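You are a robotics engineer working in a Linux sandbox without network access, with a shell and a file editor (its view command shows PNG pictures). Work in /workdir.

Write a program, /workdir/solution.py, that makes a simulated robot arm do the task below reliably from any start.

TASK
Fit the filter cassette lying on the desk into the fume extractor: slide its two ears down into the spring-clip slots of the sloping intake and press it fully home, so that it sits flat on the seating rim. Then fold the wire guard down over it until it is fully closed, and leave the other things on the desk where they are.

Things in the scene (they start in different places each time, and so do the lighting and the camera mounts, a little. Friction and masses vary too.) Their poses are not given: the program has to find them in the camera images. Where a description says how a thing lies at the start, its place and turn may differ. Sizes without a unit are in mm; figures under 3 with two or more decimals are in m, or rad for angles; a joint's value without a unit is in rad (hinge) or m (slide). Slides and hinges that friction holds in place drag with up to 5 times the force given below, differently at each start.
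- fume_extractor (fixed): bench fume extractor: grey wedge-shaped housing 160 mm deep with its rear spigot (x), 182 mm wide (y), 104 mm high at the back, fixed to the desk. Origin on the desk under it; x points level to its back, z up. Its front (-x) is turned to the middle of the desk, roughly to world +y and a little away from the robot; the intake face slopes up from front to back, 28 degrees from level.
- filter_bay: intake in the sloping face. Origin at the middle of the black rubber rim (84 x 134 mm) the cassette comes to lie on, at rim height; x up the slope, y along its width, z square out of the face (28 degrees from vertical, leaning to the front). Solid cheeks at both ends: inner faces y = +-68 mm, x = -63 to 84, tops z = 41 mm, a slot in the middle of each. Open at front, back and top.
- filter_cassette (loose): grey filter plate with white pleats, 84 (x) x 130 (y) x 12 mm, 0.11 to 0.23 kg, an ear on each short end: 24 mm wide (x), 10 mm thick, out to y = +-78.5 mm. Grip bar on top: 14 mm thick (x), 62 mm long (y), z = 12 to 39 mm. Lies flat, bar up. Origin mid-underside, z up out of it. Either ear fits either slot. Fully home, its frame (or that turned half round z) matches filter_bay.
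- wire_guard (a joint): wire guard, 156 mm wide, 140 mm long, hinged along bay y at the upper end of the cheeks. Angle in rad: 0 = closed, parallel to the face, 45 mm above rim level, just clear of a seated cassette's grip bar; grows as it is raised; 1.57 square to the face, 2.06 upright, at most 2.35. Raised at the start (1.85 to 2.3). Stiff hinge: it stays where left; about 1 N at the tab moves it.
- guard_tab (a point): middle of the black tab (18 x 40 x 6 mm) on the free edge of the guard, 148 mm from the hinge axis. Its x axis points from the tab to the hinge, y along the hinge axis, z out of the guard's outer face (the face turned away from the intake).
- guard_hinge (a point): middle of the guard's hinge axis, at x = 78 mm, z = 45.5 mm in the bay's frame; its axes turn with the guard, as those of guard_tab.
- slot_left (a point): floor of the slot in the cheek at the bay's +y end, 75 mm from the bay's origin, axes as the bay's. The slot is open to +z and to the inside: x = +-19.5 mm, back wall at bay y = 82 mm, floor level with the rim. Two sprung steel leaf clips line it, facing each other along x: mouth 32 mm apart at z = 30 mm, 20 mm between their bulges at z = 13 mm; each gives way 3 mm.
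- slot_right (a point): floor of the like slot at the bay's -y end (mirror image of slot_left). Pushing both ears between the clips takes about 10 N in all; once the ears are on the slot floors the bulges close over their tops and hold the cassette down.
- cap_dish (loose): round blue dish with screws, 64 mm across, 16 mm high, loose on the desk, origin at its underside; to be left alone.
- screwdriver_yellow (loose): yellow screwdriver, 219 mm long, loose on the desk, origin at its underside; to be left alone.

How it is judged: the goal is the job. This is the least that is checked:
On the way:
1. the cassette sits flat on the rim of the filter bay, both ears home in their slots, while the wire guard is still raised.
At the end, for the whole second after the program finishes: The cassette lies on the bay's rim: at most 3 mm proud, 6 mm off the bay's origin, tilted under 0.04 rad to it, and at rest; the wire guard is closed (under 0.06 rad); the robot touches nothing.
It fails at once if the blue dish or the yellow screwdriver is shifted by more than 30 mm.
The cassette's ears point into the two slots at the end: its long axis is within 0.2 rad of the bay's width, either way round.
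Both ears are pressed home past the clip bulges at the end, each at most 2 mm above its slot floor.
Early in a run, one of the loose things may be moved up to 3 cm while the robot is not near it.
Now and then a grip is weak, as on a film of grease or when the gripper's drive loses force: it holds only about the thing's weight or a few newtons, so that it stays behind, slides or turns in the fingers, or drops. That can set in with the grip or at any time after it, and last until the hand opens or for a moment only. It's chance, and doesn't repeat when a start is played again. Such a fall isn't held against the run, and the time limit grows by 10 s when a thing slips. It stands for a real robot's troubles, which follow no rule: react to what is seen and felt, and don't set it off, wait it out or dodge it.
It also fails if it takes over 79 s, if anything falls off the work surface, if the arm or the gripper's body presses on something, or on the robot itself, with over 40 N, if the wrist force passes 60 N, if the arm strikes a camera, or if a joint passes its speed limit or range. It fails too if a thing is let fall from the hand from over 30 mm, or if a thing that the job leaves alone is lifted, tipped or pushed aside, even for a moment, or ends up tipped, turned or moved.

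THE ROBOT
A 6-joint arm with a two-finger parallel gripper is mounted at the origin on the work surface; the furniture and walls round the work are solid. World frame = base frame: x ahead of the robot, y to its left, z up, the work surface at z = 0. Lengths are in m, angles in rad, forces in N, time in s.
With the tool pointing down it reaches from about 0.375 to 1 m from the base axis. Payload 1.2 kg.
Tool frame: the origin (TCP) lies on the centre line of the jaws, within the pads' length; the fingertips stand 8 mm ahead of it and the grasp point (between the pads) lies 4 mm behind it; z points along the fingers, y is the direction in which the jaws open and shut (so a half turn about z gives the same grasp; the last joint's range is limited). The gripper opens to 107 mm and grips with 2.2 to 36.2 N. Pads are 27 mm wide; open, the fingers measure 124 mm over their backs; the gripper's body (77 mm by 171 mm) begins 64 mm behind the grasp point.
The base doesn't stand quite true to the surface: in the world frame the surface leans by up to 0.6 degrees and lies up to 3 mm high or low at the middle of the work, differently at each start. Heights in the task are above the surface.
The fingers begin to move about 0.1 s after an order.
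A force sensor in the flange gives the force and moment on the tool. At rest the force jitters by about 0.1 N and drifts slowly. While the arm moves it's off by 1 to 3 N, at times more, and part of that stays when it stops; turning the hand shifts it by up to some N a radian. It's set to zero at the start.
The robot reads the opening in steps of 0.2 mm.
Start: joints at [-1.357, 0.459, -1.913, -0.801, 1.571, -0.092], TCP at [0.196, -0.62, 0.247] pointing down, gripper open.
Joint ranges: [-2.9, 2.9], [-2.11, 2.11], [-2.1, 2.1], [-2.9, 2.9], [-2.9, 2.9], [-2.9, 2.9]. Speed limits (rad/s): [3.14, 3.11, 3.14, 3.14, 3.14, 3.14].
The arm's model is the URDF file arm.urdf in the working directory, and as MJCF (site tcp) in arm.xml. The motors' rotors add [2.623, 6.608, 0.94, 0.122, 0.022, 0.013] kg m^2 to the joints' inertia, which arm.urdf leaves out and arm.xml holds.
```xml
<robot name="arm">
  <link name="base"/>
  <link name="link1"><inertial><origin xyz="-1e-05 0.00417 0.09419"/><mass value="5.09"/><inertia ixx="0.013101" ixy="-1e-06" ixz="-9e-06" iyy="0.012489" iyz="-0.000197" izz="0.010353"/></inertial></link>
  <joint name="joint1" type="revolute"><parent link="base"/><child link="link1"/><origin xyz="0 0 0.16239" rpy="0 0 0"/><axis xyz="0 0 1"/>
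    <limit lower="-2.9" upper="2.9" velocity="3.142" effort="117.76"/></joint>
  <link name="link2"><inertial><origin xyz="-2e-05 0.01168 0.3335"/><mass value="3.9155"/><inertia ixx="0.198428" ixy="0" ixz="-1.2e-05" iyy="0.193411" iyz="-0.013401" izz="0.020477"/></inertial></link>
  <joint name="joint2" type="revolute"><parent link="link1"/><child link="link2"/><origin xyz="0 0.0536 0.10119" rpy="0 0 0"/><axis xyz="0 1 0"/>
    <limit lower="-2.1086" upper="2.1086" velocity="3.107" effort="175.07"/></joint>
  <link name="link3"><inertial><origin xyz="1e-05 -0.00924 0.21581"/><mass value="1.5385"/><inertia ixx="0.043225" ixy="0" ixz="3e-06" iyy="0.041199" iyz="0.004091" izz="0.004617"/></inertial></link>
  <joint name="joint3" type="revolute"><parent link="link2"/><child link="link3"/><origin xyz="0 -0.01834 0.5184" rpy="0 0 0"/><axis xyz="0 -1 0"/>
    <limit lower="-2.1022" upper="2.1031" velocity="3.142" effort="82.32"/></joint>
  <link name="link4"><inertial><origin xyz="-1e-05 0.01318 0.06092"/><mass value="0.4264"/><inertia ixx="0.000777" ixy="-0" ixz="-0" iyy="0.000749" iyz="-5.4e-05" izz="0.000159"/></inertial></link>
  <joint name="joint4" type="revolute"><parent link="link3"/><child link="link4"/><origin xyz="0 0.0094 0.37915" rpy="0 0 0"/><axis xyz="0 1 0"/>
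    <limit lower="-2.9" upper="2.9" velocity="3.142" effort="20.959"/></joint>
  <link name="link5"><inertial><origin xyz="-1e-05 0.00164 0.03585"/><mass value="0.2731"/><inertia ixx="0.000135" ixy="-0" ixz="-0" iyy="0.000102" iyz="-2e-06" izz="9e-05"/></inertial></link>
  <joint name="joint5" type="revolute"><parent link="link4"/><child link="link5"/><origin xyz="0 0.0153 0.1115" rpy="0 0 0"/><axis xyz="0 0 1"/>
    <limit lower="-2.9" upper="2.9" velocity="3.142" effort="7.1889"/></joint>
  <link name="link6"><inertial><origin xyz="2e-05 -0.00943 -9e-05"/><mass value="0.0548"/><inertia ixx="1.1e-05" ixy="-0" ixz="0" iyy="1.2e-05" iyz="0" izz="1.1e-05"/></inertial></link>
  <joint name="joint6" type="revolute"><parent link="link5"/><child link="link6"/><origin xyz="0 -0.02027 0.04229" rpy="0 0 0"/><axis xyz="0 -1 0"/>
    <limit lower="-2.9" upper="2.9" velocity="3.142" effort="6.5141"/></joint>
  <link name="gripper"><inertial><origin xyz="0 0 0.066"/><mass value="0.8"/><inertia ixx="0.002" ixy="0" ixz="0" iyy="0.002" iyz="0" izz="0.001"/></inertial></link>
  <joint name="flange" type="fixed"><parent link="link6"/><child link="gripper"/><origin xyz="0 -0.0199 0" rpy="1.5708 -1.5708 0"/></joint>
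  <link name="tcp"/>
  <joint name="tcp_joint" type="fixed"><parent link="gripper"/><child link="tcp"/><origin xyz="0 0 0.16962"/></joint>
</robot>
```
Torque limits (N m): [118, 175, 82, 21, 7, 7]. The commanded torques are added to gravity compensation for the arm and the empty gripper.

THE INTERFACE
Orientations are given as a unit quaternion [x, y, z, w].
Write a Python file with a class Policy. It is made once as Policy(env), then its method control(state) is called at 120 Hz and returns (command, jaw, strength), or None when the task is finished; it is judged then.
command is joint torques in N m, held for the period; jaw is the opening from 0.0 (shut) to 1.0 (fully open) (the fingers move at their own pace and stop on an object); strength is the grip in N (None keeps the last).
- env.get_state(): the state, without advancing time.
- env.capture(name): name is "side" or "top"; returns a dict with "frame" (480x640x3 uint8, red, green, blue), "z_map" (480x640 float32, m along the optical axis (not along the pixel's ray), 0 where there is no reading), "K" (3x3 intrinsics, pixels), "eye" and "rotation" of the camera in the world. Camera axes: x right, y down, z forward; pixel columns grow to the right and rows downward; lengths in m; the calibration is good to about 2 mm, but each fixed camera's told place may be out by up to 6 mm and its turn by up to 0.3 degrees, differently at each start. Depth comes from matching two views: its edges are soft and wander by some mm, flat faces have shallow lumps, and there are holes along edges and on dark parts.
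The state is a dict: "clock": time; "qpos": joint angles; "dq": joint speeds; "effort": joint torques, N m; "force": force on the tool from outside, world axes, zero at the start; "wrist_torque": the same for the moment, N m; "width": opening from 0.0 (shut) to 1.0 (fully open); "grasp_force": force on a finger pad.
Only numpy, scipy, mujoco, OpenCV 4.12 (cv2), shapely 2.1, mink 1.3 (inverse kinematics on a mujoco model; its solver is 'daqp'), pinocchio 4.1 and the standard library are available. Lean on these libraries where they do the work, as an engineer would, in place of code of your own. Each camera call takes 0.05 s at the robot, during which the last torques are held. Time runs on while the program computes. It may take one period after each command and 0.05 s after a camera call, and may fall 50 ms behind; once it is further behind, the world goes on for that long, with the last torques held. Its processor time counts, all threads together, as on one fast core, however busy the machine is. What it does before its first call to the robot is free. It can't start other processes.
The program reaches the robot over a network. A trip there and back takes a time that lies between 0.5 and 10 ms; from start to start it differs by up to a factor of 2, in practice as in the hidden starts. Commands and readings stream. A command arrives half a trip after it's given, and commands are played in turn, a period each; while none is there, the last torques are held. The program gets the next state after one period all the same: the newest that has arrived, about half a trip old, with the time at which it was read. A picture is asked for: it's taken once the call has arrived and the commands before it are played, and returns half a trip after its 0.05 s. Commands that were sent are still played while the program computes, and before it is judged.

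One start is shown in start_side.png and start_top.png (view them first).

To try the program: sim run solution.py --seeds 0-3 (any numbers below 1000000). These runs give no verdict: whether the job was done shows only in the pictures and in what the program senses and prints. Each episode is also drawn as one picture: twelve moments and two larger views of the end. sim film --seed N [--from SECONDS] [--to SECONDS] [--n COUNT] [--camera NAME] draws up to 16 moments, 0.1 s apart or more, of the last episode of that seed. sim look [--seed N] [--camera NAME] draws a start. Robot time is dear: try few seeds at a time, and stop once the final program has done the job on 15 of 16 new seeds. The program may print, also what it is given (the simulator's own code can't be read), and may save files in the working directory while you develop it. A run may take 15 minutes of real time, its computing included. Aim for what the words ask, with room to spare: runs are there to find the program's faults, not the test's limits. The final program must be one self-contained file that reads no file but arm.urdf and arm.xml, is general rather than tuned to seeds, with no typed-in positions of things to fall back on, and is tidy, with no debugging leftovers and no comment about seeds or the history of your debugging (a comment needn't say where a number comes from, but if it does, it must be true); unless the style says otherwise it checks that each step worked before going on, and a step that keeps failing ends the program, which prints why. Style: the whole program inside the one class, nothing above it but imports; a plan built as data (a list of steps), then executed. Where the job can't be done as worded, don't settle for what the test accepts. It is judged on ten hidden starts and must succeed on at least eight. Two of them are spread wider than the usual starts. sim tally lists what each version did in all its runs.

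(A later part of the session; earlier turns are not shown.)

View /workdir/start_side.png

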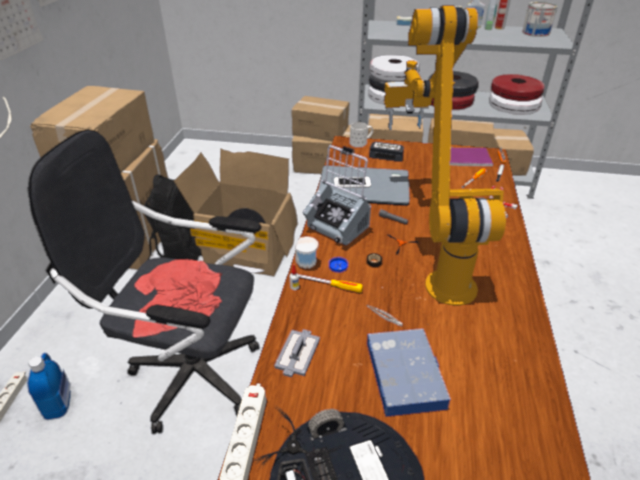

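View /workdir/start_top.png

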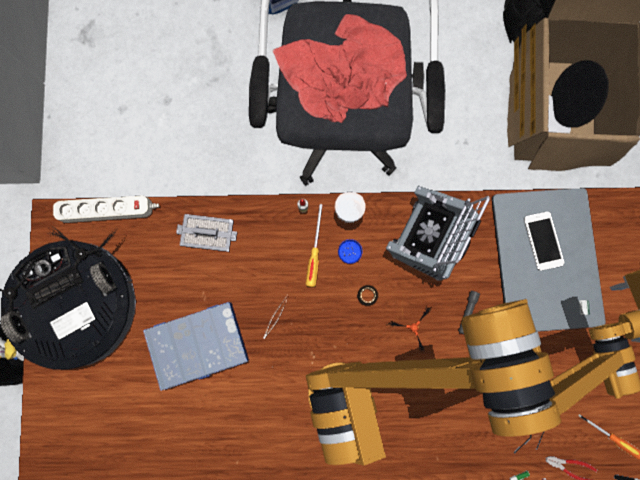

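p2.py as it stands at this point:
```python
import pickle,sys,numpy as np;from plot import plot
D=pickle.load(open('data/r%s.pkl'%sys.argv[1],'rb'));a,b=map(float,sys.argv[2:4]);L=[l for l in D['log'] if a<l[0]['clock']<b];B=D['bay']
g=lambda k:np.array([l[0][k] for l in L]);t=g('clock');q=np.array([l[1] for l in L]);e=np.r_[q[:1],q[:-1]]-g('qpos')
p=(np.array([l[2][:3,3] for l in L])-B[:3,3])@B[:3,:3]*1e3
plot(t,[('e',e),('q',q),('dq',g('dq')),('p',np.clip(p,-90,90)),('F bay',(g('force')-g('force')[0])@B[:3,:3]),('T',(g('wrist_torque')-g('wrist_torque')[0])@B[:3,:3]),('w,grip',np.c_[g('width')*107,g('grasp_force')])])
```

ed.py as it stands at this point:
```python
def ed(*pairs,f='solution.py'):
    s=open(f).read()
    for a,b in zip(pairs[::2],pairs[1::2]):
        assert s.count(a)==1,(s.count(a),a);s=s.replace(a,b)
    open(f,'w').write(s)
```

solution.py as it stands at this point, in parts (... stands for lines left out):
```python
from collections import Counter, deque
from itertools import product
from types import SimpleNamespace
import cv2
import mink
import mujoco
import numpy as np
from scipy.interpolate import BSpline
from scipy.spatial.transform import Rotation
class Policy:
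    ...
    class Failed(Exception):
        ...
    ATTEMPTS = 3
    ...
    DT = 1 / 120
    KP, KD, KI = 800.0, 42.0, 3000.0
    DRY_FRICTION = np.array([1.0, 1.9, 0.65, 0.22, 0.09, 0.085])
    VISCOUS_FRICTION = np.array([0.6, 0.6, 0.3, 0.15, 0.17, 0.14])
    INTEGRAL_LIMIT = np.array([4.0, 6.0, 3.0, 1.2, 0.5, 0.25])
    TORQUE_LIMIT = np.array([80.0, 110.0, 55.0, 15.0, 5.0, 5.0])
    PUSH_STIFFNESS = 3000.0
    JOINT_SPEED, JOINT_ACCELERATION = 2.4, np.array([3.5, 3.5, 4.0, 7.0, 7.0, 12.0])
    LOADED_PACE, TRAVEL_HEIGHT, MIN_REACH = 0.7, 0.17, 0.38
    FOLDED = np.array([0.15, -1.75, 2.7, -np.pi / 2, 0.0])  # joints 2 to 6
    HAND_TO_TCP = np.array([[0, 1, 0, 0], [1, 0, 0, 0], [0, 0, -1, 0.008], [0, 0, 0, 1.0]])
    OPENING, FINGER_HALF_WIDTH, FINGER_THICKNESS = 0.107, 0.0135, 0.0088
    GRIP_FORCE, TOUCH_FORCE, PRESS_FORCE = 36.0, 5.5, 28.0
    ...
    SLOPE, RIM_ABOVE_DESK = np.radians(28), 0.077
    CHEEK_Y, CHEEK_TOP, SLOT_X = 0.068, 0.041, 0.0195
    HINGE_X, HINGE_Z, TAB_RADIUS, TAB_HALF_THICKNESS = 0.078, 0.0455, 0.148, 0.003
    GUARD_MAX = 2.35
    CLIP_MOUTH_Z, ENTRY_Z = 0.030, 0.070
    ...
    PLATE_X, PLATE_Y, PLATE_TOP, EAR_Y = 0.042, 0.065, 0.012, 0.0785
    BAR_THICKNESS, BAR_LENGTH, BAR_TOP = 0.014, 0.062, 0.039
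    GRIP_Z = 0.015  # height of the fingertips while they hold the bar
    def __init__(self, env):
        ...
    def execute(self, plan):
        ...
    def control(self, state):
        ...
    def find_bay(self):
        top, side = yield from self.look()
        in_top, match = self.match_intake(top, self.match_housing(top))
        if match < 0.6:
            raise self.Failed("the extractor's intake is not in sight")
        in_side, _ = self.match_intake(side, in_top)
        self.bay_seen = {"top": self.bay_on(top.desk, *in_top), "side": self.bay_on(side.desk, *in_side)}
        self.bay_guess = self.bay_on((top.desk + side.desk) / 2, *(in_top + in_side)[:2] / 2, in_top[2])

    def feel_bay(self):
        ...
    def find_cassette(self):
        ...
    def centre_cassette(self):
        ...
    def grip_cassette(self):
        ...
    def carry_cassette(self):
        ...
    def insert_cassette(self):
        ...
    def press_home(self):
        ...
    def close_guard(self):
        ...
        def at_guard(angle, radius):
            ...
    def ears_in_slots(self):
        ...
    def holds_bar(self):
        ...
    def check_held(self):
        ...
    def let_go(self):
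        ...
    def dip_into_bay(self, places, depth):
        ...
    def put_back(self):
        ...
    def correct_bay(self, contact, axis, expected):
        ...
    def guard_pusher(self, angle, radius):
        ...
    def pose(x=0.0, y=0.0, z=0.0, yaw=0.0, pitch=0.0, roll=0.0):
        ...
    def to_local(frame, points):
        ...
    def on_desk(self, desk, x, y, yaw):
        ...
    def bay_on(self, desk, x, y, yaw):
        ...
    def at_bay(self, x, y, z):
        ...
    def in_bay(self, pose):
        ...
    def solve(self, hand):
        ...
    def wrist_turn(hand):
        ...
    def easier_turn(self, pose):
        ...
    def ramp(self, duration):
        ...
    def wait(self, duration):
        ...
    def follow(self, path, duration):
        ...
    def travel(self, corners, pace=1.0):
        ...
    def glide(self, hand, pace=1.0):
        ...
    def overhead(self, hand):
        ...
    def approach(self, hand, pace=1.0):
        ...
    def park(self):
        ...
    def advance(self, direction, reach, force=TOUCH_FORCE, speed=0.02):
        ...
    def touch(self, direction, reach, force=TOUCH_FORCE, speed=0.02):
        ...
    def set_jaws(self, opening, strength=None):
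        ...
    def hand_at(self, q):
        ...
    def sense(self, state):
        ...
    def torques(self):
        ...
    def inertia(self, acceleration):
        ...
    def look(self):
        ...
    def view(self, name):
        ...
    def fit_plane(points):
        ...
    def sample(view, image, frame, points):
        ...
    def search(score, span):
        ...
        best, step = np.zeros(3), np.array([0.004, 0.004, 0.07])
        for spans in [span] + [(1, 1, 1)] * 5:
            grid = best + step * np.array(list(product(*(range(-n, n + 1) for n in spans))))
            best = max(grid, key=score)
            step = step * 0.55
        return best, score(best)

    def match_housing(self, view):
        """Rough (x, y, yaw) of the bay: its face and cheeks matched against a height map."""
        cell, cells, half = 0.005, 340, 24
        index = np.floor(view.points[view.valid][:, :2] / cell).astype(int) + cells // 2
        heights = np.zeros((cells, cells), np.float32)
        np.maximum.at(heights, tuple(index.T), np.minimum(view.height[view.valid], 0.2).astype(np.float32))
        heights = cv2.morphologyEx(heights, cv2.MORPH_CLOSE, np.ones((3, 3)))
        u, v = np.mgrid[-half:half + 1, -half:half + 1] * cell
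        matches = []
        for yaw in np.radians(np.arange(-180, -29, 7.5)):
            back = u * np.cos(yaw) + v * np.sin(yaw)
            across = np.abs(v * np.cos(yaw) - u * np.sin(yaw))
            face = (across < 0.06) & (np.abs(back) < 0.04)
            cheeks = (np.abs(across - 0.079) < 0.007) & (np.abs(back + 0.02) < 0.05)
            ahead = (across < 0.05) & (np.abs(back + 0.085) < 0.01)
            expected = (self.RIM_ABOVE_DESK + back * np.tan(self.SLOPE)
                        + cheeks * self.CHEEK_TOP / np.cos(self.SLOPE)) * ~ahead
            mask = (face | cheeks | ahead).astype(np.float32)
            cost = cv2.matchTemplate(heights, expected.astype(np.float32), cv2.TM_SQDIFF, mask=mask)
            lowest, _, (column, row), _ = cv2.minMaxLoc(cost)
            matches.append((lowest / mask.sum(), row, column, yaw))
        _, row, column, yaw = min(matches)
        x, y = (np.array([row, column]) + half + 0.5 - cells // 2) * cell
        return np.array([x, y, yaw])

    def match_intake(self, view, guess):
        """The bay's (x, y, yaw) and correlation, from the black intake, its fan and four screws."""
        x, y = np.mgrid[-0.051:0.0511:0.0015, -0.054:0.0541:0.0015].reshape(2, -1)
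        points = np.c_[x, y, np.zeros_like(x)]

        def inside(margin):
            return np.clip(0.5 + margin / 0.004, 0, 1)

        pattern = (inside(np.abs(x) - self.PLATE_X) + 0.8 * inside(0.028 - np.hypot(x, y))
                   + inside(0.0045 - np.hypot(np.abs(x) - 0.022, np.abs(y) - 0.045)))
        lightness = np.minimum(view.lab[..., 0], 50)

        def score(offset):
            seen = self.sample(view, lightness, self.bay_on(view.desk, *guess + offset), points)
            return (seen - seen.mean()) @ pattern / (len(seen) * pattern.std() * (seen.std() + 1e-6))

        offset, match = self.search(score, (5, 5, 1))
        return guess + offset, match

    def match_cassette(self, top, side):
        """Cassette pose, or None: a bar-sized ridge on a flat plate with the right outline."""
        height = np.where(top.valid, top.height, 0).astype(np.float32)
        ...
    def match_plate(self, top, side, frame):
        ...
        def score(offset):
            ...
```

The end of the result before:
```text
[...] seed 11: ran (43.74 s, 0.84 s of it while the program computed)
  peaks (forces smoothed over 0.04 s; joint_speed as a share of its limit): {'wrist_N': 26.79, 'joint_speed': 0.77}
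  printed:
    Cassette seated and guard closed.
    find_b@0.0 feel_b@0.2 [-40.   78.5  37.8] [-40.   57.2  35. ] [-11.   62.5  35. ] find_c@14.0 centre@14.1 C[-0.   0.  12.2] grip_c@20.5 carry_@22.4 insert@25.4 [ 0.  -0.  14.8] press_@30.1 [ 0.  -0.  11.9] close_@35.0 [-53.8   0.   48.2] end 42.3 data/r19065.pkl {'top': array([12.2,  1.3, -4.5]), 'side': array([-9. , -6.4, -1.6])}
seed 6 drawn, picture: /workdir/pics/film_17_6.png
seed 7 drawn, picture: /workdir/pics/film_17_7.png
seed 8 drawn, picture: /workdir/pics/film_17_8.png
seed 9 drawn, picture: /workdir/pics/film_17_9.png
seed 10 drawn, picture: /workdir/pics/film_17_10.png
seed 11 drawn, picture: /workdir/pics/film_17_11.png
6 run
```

```bash
cd /workdir; cat > tv2.py <<'E'
import pickle,numpy as np,cv2,glob
from solution import Policy
np.set_printoptions(precision=3,suppress=True,linewidth=150)
class Env:
    def __init__(s,f): s.D=pickle.load(open(f,'rb'));s.it=iter(s.D['shots'])
    def get_state(s):return s.D['log'][0][0]
    def capture(s,n):return next(s.it)[1]
if __name__=='__main__':
 for f in sorted(glob.glob('data/r*.pkl')):
  e=Env(f);p=Policy(e);T=p.view('top');S=p.view('side');g=p.match_housing(T);print(f,g,p.match_intake(T,g))
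  if '20323' in f:
    h=cv2.applyColorMap(np.clip(T.height/.2*255,0,255).astype('u1'),cv2.COLORMAP_TURBO);h[~T.valid]=0
    cv2.imwrite('c.png',np.hstack([e.D['shots'][0][1]['frame'][...,::-1],h]))
E
python tv2.py; python p2.py 20323 19.5 35; mv a.png b.png; python p2.py 19959 20 36
```

View /workdir/c.png

View /workdir/b.png

View /workdir/a.png

```text
data/r19065.pkl [ 0.393 -0.247 -2.094] (array([ 0.389, -0.243, -2.141]), np.float64(0.8893032466942978))
data/r19578.pkl [ 0.278  0.728 -1.963] (array([ 0.268,  0.708, -1.95 ]), np.float64(0.1639577221062462))
data/r19959.pkl [ 0.403 -0.258 -1.702] (array([ 0.397, -0.269, -1.719]), np.float64(0.8744367460509944))
data/r20323.pkl [ 0.273  0.728 -1.963] (array([ 0.291,  0.705, -1.882]), np.float64(0.19574019600228293))
data/r20546.pkl [ 0.393 -0.273 -1.833] (array([ 0.389, -0.265, -1.836]), np.float64(0.8336348465432014))
data/r21327.pkl [ 0.413 -0.217 -1.963] (array([ 0.412, -0.209, -2.033]), np.float64(0.8271250140347247))
data/r21406.pkl [ 0.403 -0.278 -1.963] (array([ 0.4  , -0.27 , -1.945]), np.float64(0.8860616202530152))
data/r21841.pkl [ 0.417 -0.263 -2.094] (array([ 0.417, -0.261, -2.076]), np.float64(0.8780101719550106))
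data/r21937.pkl [ 0.417 -0.263 -2.225] (array([ 0.414, -0.261, -2.155]), np.float64(0.8985833233566829))
data/r22978.pkl [ 0.413 -0.242 -2.094] (array([ 0.411, -0.239, -2.12 ]), np.float64(0.9033670837701254))
```

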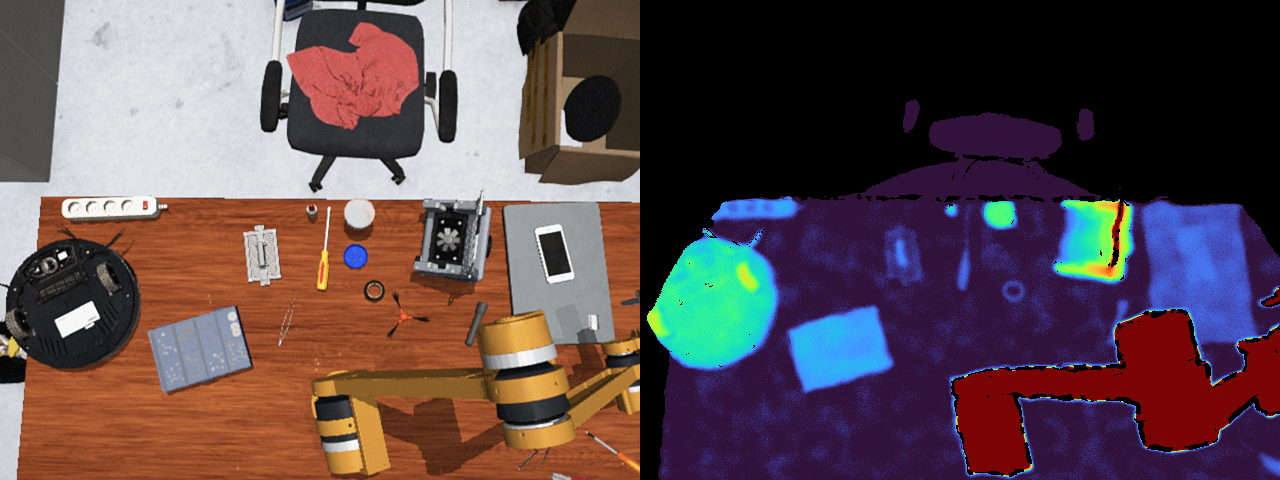

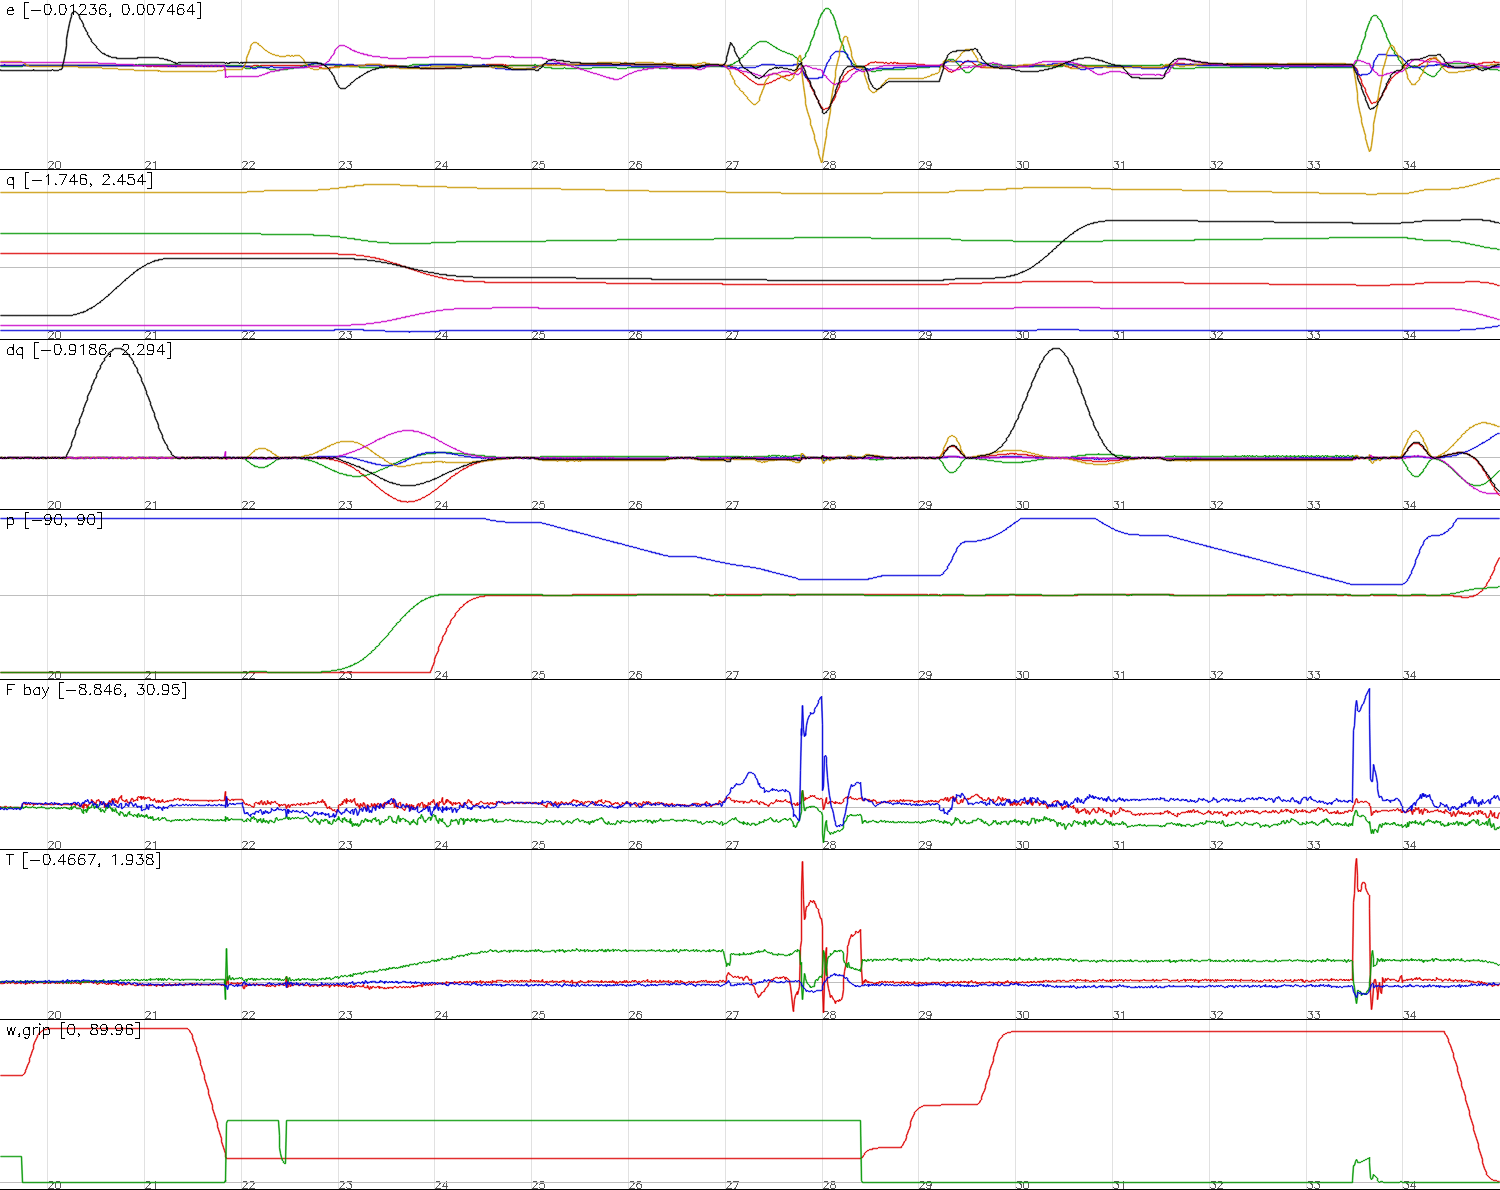

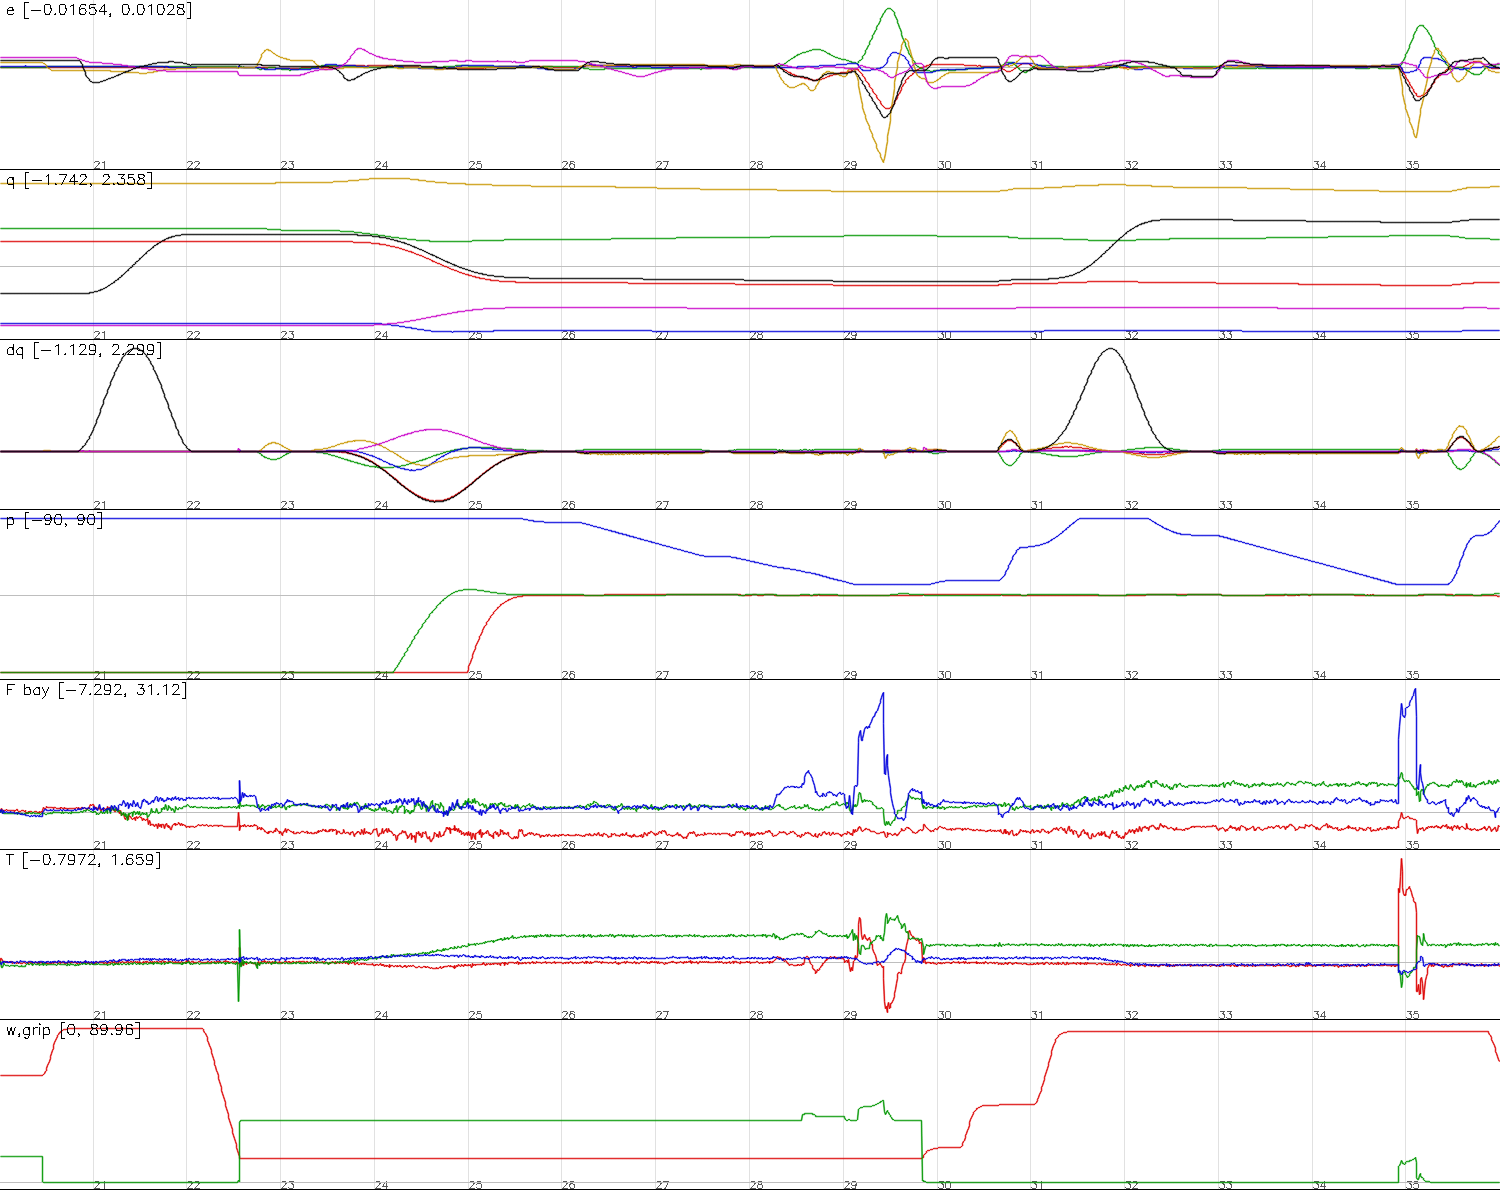

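```bash
cd /workdir; python - <<'E'
from ed import ed
s=open('solution.py').read()
a=s.index("    def match_housing");b=s.index("    def match_intake")
s=s[:a]+'''    def housing_candidates(self, view):
        """Rough (x, y, yaw) of the bay, likeliest first, from a height map of the desk."""
        cell, cells, half = 0.005, 340, 26
        below_guard = view.valid & (view.height < 0.16)
        index = np.floor(view.points[below_guard][:, :2] / cell).astype(int) + cells // 2
        heights = np.zeros((cells, cells), np.float32)
        np.maximum.at(heights, tuple(index.T), view.height[below_guard].astype(np.float32))
        heights = cv2.morphologyEx(heights, cv2.MORPH_CLOSE, np.ones((3, 3)))

        u, v = np.mgrid[-half:half + 1, -half:half + 1] * cell
        yaws, costs = np.radians(np.arange(-180, -29, 7.5)), []
        for yaw in yaws:
            back = u * np.cos(yaw) + v * np.sin(yaw)
            across = np.abs(v * np.cos(yaw) - u * np.sin(yaw))
            face = (across < 0.06) & (np.abs(back + 0.015) < 0.025)
            cheeks = (np.abs(across - 0.077) < 0.007) & (np.abs(back + 0.03) < 0.04)
            ahead = (across < 0.05) & (np.abs(back + 0.085) < 0.01)
            beside = (np.abs(across - 0.115) < 0.005) & (np.abs(back) < 0.05)
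            expected = (self.RIM_ABOVE_DESK + back * np.tan(self.SLOPE)
                        + cheeks * self.CHEEK_TOP / np.cos(self.SLOPE)) * (face | cheeks)
            mask = (face | cheeks | ahead | beside).astype(np.float32)
            cost = cv2.matchTemplate(heights, expected.astype(np.float32), cv2.TM_SQDIFF, mask=mask)
            costs.append(cost / mask.sum())

        costs = np.array(costs)
        lowest = costs.min(0)
        for _ in range(5):
            column, row = cv2.minMaxLoc(lowest)[2]
            x, y = (np.array([row, column]) + half + 0.5 - cells // 2) * cell
            yield np.array([x, y, yaws[costs[:, row, column].argmin()]])
            cv2.circle(lowest, (column, row), 6, 1.0, cv2.FILLED)

'''+s[b:]
open('solution.py','w').write(s)
ed("""        in_top, match = self.match_intake(top, self.match_housing(top))
        if match < 0.6:
""","""        for guess in self.housing_candidates(top):
            in_top, match = self.match_intake(top, guess)
            if match > 0.6:
                break
        else:
""","""        self.bay_guess = self.bay_on((top.desk + side.desk) / 2, *(in_top + in_side)[:2] / 2, in_top[2])
""","""        x, y, _ = np.average([in_top, in_side], axis=0, weights=[2, 1])
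        self.bay_guess = self.bay_on((top.desk + side.desk) / 2, x, y, in_top[2])
""","self.search(score, (5, 5, 1))","self.search(score, (6, 6, 2))")
ed("g=p.match_housing(T)","G=p.housing_candidates(T);g=next(G);L=G.gi_frame.f_locals;l=L['lowest'].copy();b=l.min();cv2.circle(l,(L['column'],L['row']),20,1.,-1);print(b**.5,l.min()**.5,end=' ')",f='tv2.py')
E
python tv2.py
cat > fault.py <<'E'

B2=Policy
class Policy(B2):
    t0=None;done=False
    def carry_cassette(s):
        s.t0=s.t0 or s.state['clock'];yield from B2.carry_cassette(s)
    def grip_cassette(s):
        if MODE=='offset' and not s.done: s.done=True;s.cassette=s.cassette@s.pose(y=.007)
        yield from B2.grip_cassette(s)
    def find_cassette(s):
        yield from B2.find_cassette(s)
        s.marks.append('<%s tilt %.0f bay %s>'%(s.cassette[:3,3]*1e3,np.degrees(np.arccos(s.cassette[2,2])),s.in_bay(s.cassette)*1e3))
    def control(s,st):
        r=B2.control(s,st)
        if r and s.t0 and MODE!='offset':
            b=s.in_bay(s.hand)
            if not s.done and {'early':s.hand[2,3]>.11,'entry':np.linalg.norm(b)<.08,'near':np.linalg.norm(b[:2])<.025}[MODE]: s.done=st['clock']
            if s.done and st['clock']<s.done+.25: return r[0],.2,r[2]
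        return r
E
i=6; for m in offset early entry near; do (cat solution.py wrap.py fault.py; echo "MODE='$m'") > dev.py; echo == $m; sim run dev.py --seeds $i; i=$((i+1)); done
```

```text
0.009651669 0.030399252 data/r19065.pkl [ 0.393 -0.258 -1.963] (array([ 0.389, -0.243, -2.142]), np.float64(0.8892811004798025))
0.007739381 0.02901916 data/r19578.pkl [ 0.413 -0.228 -1.963] (array([ 0.41 , -0.216, -1.996]), np.float64(0.8764450700425414))
0.0064098844 0.029811962 data/r19959.pkl [ 0.403 -0.283 -1.702] (array([ 0.398, -0.269, -1.719]), np.float64(0.8742776968426931))
0.0060827974 0.029853264 data/r20323.pkl [ 0.417 -0.268 -1.702] (array([ 0.412, -0.253, -1.732]), np.float64(0.8787390943041763))
0.008034262 0.029404161 data/r20546.pkl [ 0.398 -0.278 -1.702] (array([ 0.389, -0.265, -1.836]), np.float64(0.8335349570711841))
0.005897423 0.02792421 data/r21327.pkl [ 0.408 -0.217 -2.094] (array([ 0.412, -0.209, -2.033]), np.float64(0.827061476711809))
0.008158472 0.02934262 data/r21406.pkl [ 0.408 -0.283 -1.833] (array([ 0.4  , -0.27 , -1.947]), np.float64(0.8861173200346597))
0.00692061 0.02975847 data/r21841.pkl [ 0.417 -0.278 -1.963] (array([ 0.417, -0.261, -2.075]), np.float64(0.8780152690545449))
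0.006791369 0.029397016 data/r21937.pkl [ 0.417 -0.268 -2.225] (array([ 0.414, -0.261, -2.155]), np.float64(0.898639774139359))
0.0070973015 0.030139036 data/r22978.pkl [ 0.413 -0.247 -2.094] (array([ 0.411, -0.239, -2.12 ]), np.float64(0.9033871286323834))
== offset
seed 6: ran (69.1 s, 1.4 s of it while the program computed)
  peaks (forces smoothed over 0.04 s; joint_speed as a share of its limit): {'wrist_N': 26.83, 'joint_speed': 0.77}
  printed:
    33.3 s: insert_cassette failed: the ears did not enter the slots
    Cassette seated and guard closed.
    find_b@0.0 feel_b@0.2 [-40.   78.5  37.4] [-40.   56.6  35. ] [-11.2  62.5  35. ] find_c@14.2 <[420.9 343.2   0.9] tilt 0 bay [-543.5 -205.   201.1]> centre@14.3 C[ 0.   0.  13.7] grip_c@20.7 carry_@22.6 insert@25.7 find_c@33.3 <[425.9 350.4   1. ] tilt 0 bay [-551.1 -202.9  205.2]> centre@37.4 C[-0.  -0.  13.7] grip_c@45.5 carry_@47.4 insert@50.6 [ 0.  -0.  15.1] press_@55.3 [ 0.   0.  12.2] close_@60.2 [-53.8  -0.   48.5] end 67.5 data/r21406.pkl {'top': array([ 0.8,  3.7, -3.5]), 'side': array([  2.7, -13.3,  -3.3])}
seed 6 drawn, picture: /workdir/pics/film_18_6.png
1 run
== early
seed 7: ran (60.05 s, 1.22 s of it while the program computed)
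  peaks (forces smoothed over 0.04 s; joint_speed as a share of its limit): {'wrist_N': 26.33, 'joint_speed': 0.77}
  printed:
    25.5 s: carry_cassette failed: the bar is not in the grip
    Cassette seated and guard closed.
    find_b@0.0 feel_b@0.2 [-40.   78.5  36.2] [-40.   56.3  35. ] [-7.8 62.5 35. ] find_c@14.1 <[333.5 275.5   2.6] tilt 1 bay [-387.5 -285.1  118.7]> centre@14.2 C[ 0.   0.  12.3] grip_c@20.6 carry_@22.5 find_c@25.5 <[366.2 222.5   2.5] tilt 1 bay [-358.4 -232.1  103.5]> centre@28.9 C[ 0.   0.  12.1] grip_c@36.9 carry_@38.8 insert@41.6 [ 0.  -0.  14.9] press_@46.4 [-0.  0. 12.] close_@51.2 [-53.8  -0.   48.2] end 58.5 data/r21327.pkl {'top': array([-0.9,  1.5,  1.1]), 'side': array([  0.4, -18.3,  -6.9])}
seed 7 drawn, picture: /workdir/pics/film_19_7.png
1 run
== entry
seed 8: ran (60.8 s, 1.37 s of it while the program computed)
  peaks (forces smoothed over 0.04 s; joint_speed as a share of its limit): {'wrist_N': 26.25, 'joint_speed': 0.77}
  printed:
    27.8 s: insert_cassette failed: the bar is not in the grip
    Cassette seated and guard closed.
    find_b@0.0 feel_b@0.2 [-40.   78.5  39.6] [-40.   57.9  35. ] [-15.9  62.5  35. ] find_c@14.4 <[362.6 358.7   0.3] tilt 0 bay [-575.4 -130.1  220.5]> centre@14.6 C[-0.   0.  11.2] grip_c@21.2 carry_@23.0 insert@26.3 find_c@27.8 <[ 420.9 -130.7    0. ] tilt 0 bay [-156.2    0.    -3.7]> centre@31.0 C[ 0.   0.  11.7] grip_c@38.2 carry_@40.0 insert@42.3 [-0.   0.  14.6] press_@47.1 [ 0.  -0.  11.7] close_@51.9 [-53.8  -0.   48. ] end 59.3 data/r19959.pkl {'top': array([ 3.3,  3.7, -2.9]), 'side': array([ 5.4,  2.7, -4.5])}
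seed 8 drawn, picture: /workdir/pics/film_20_8.png
1 run
== near
seed 9: ran (57.49 s, 1.29 s of it while the program computed)
  peaks (forces smoothed over 0.04 s; joint_speed as a share of its limit): {'wrist_N': 26.48, 'joint_speed': 0.77}
  printed:
    24.4 s: carry_cassette failed: the bar is not in the grip
    Cassette seated and guard closed.
    find_b@0.0 feel_b@0.2 [-40.   78.5  43.6] [-40.   50.6  35. ] [-4.  62.5 35. ] find_c@13.3 <[391.1 223.6  -1.6] tilt 0 bay [-449.3  -91.8  150.6]> centre@13.4 C[ 0.  -0.  12.2] grip_c@19.7 carry_@21.6 find_c@24.4 <[ 423.  -117.1   -0.5] tilt 0 bay [-156.6   -5.7   -4.3]> centre@27.8 C[ 0.   0.  12.1] grip_c@34.9 carry_@36.7 insert@39.0 [ 0.  -0.  14.5] press_@43.8 [ 0.  -0.  11.7] close_@48.6 [-53.8  -0.   47.7] end 56.0 data/r20323.pkl {'top': array([-5. ,  0.7,  0.1]), 'side': array([ -3.4, -13.6,  10.9])}
seed 9 drawn, picture: /workdir/pics/film_21_9.png
1 run
```

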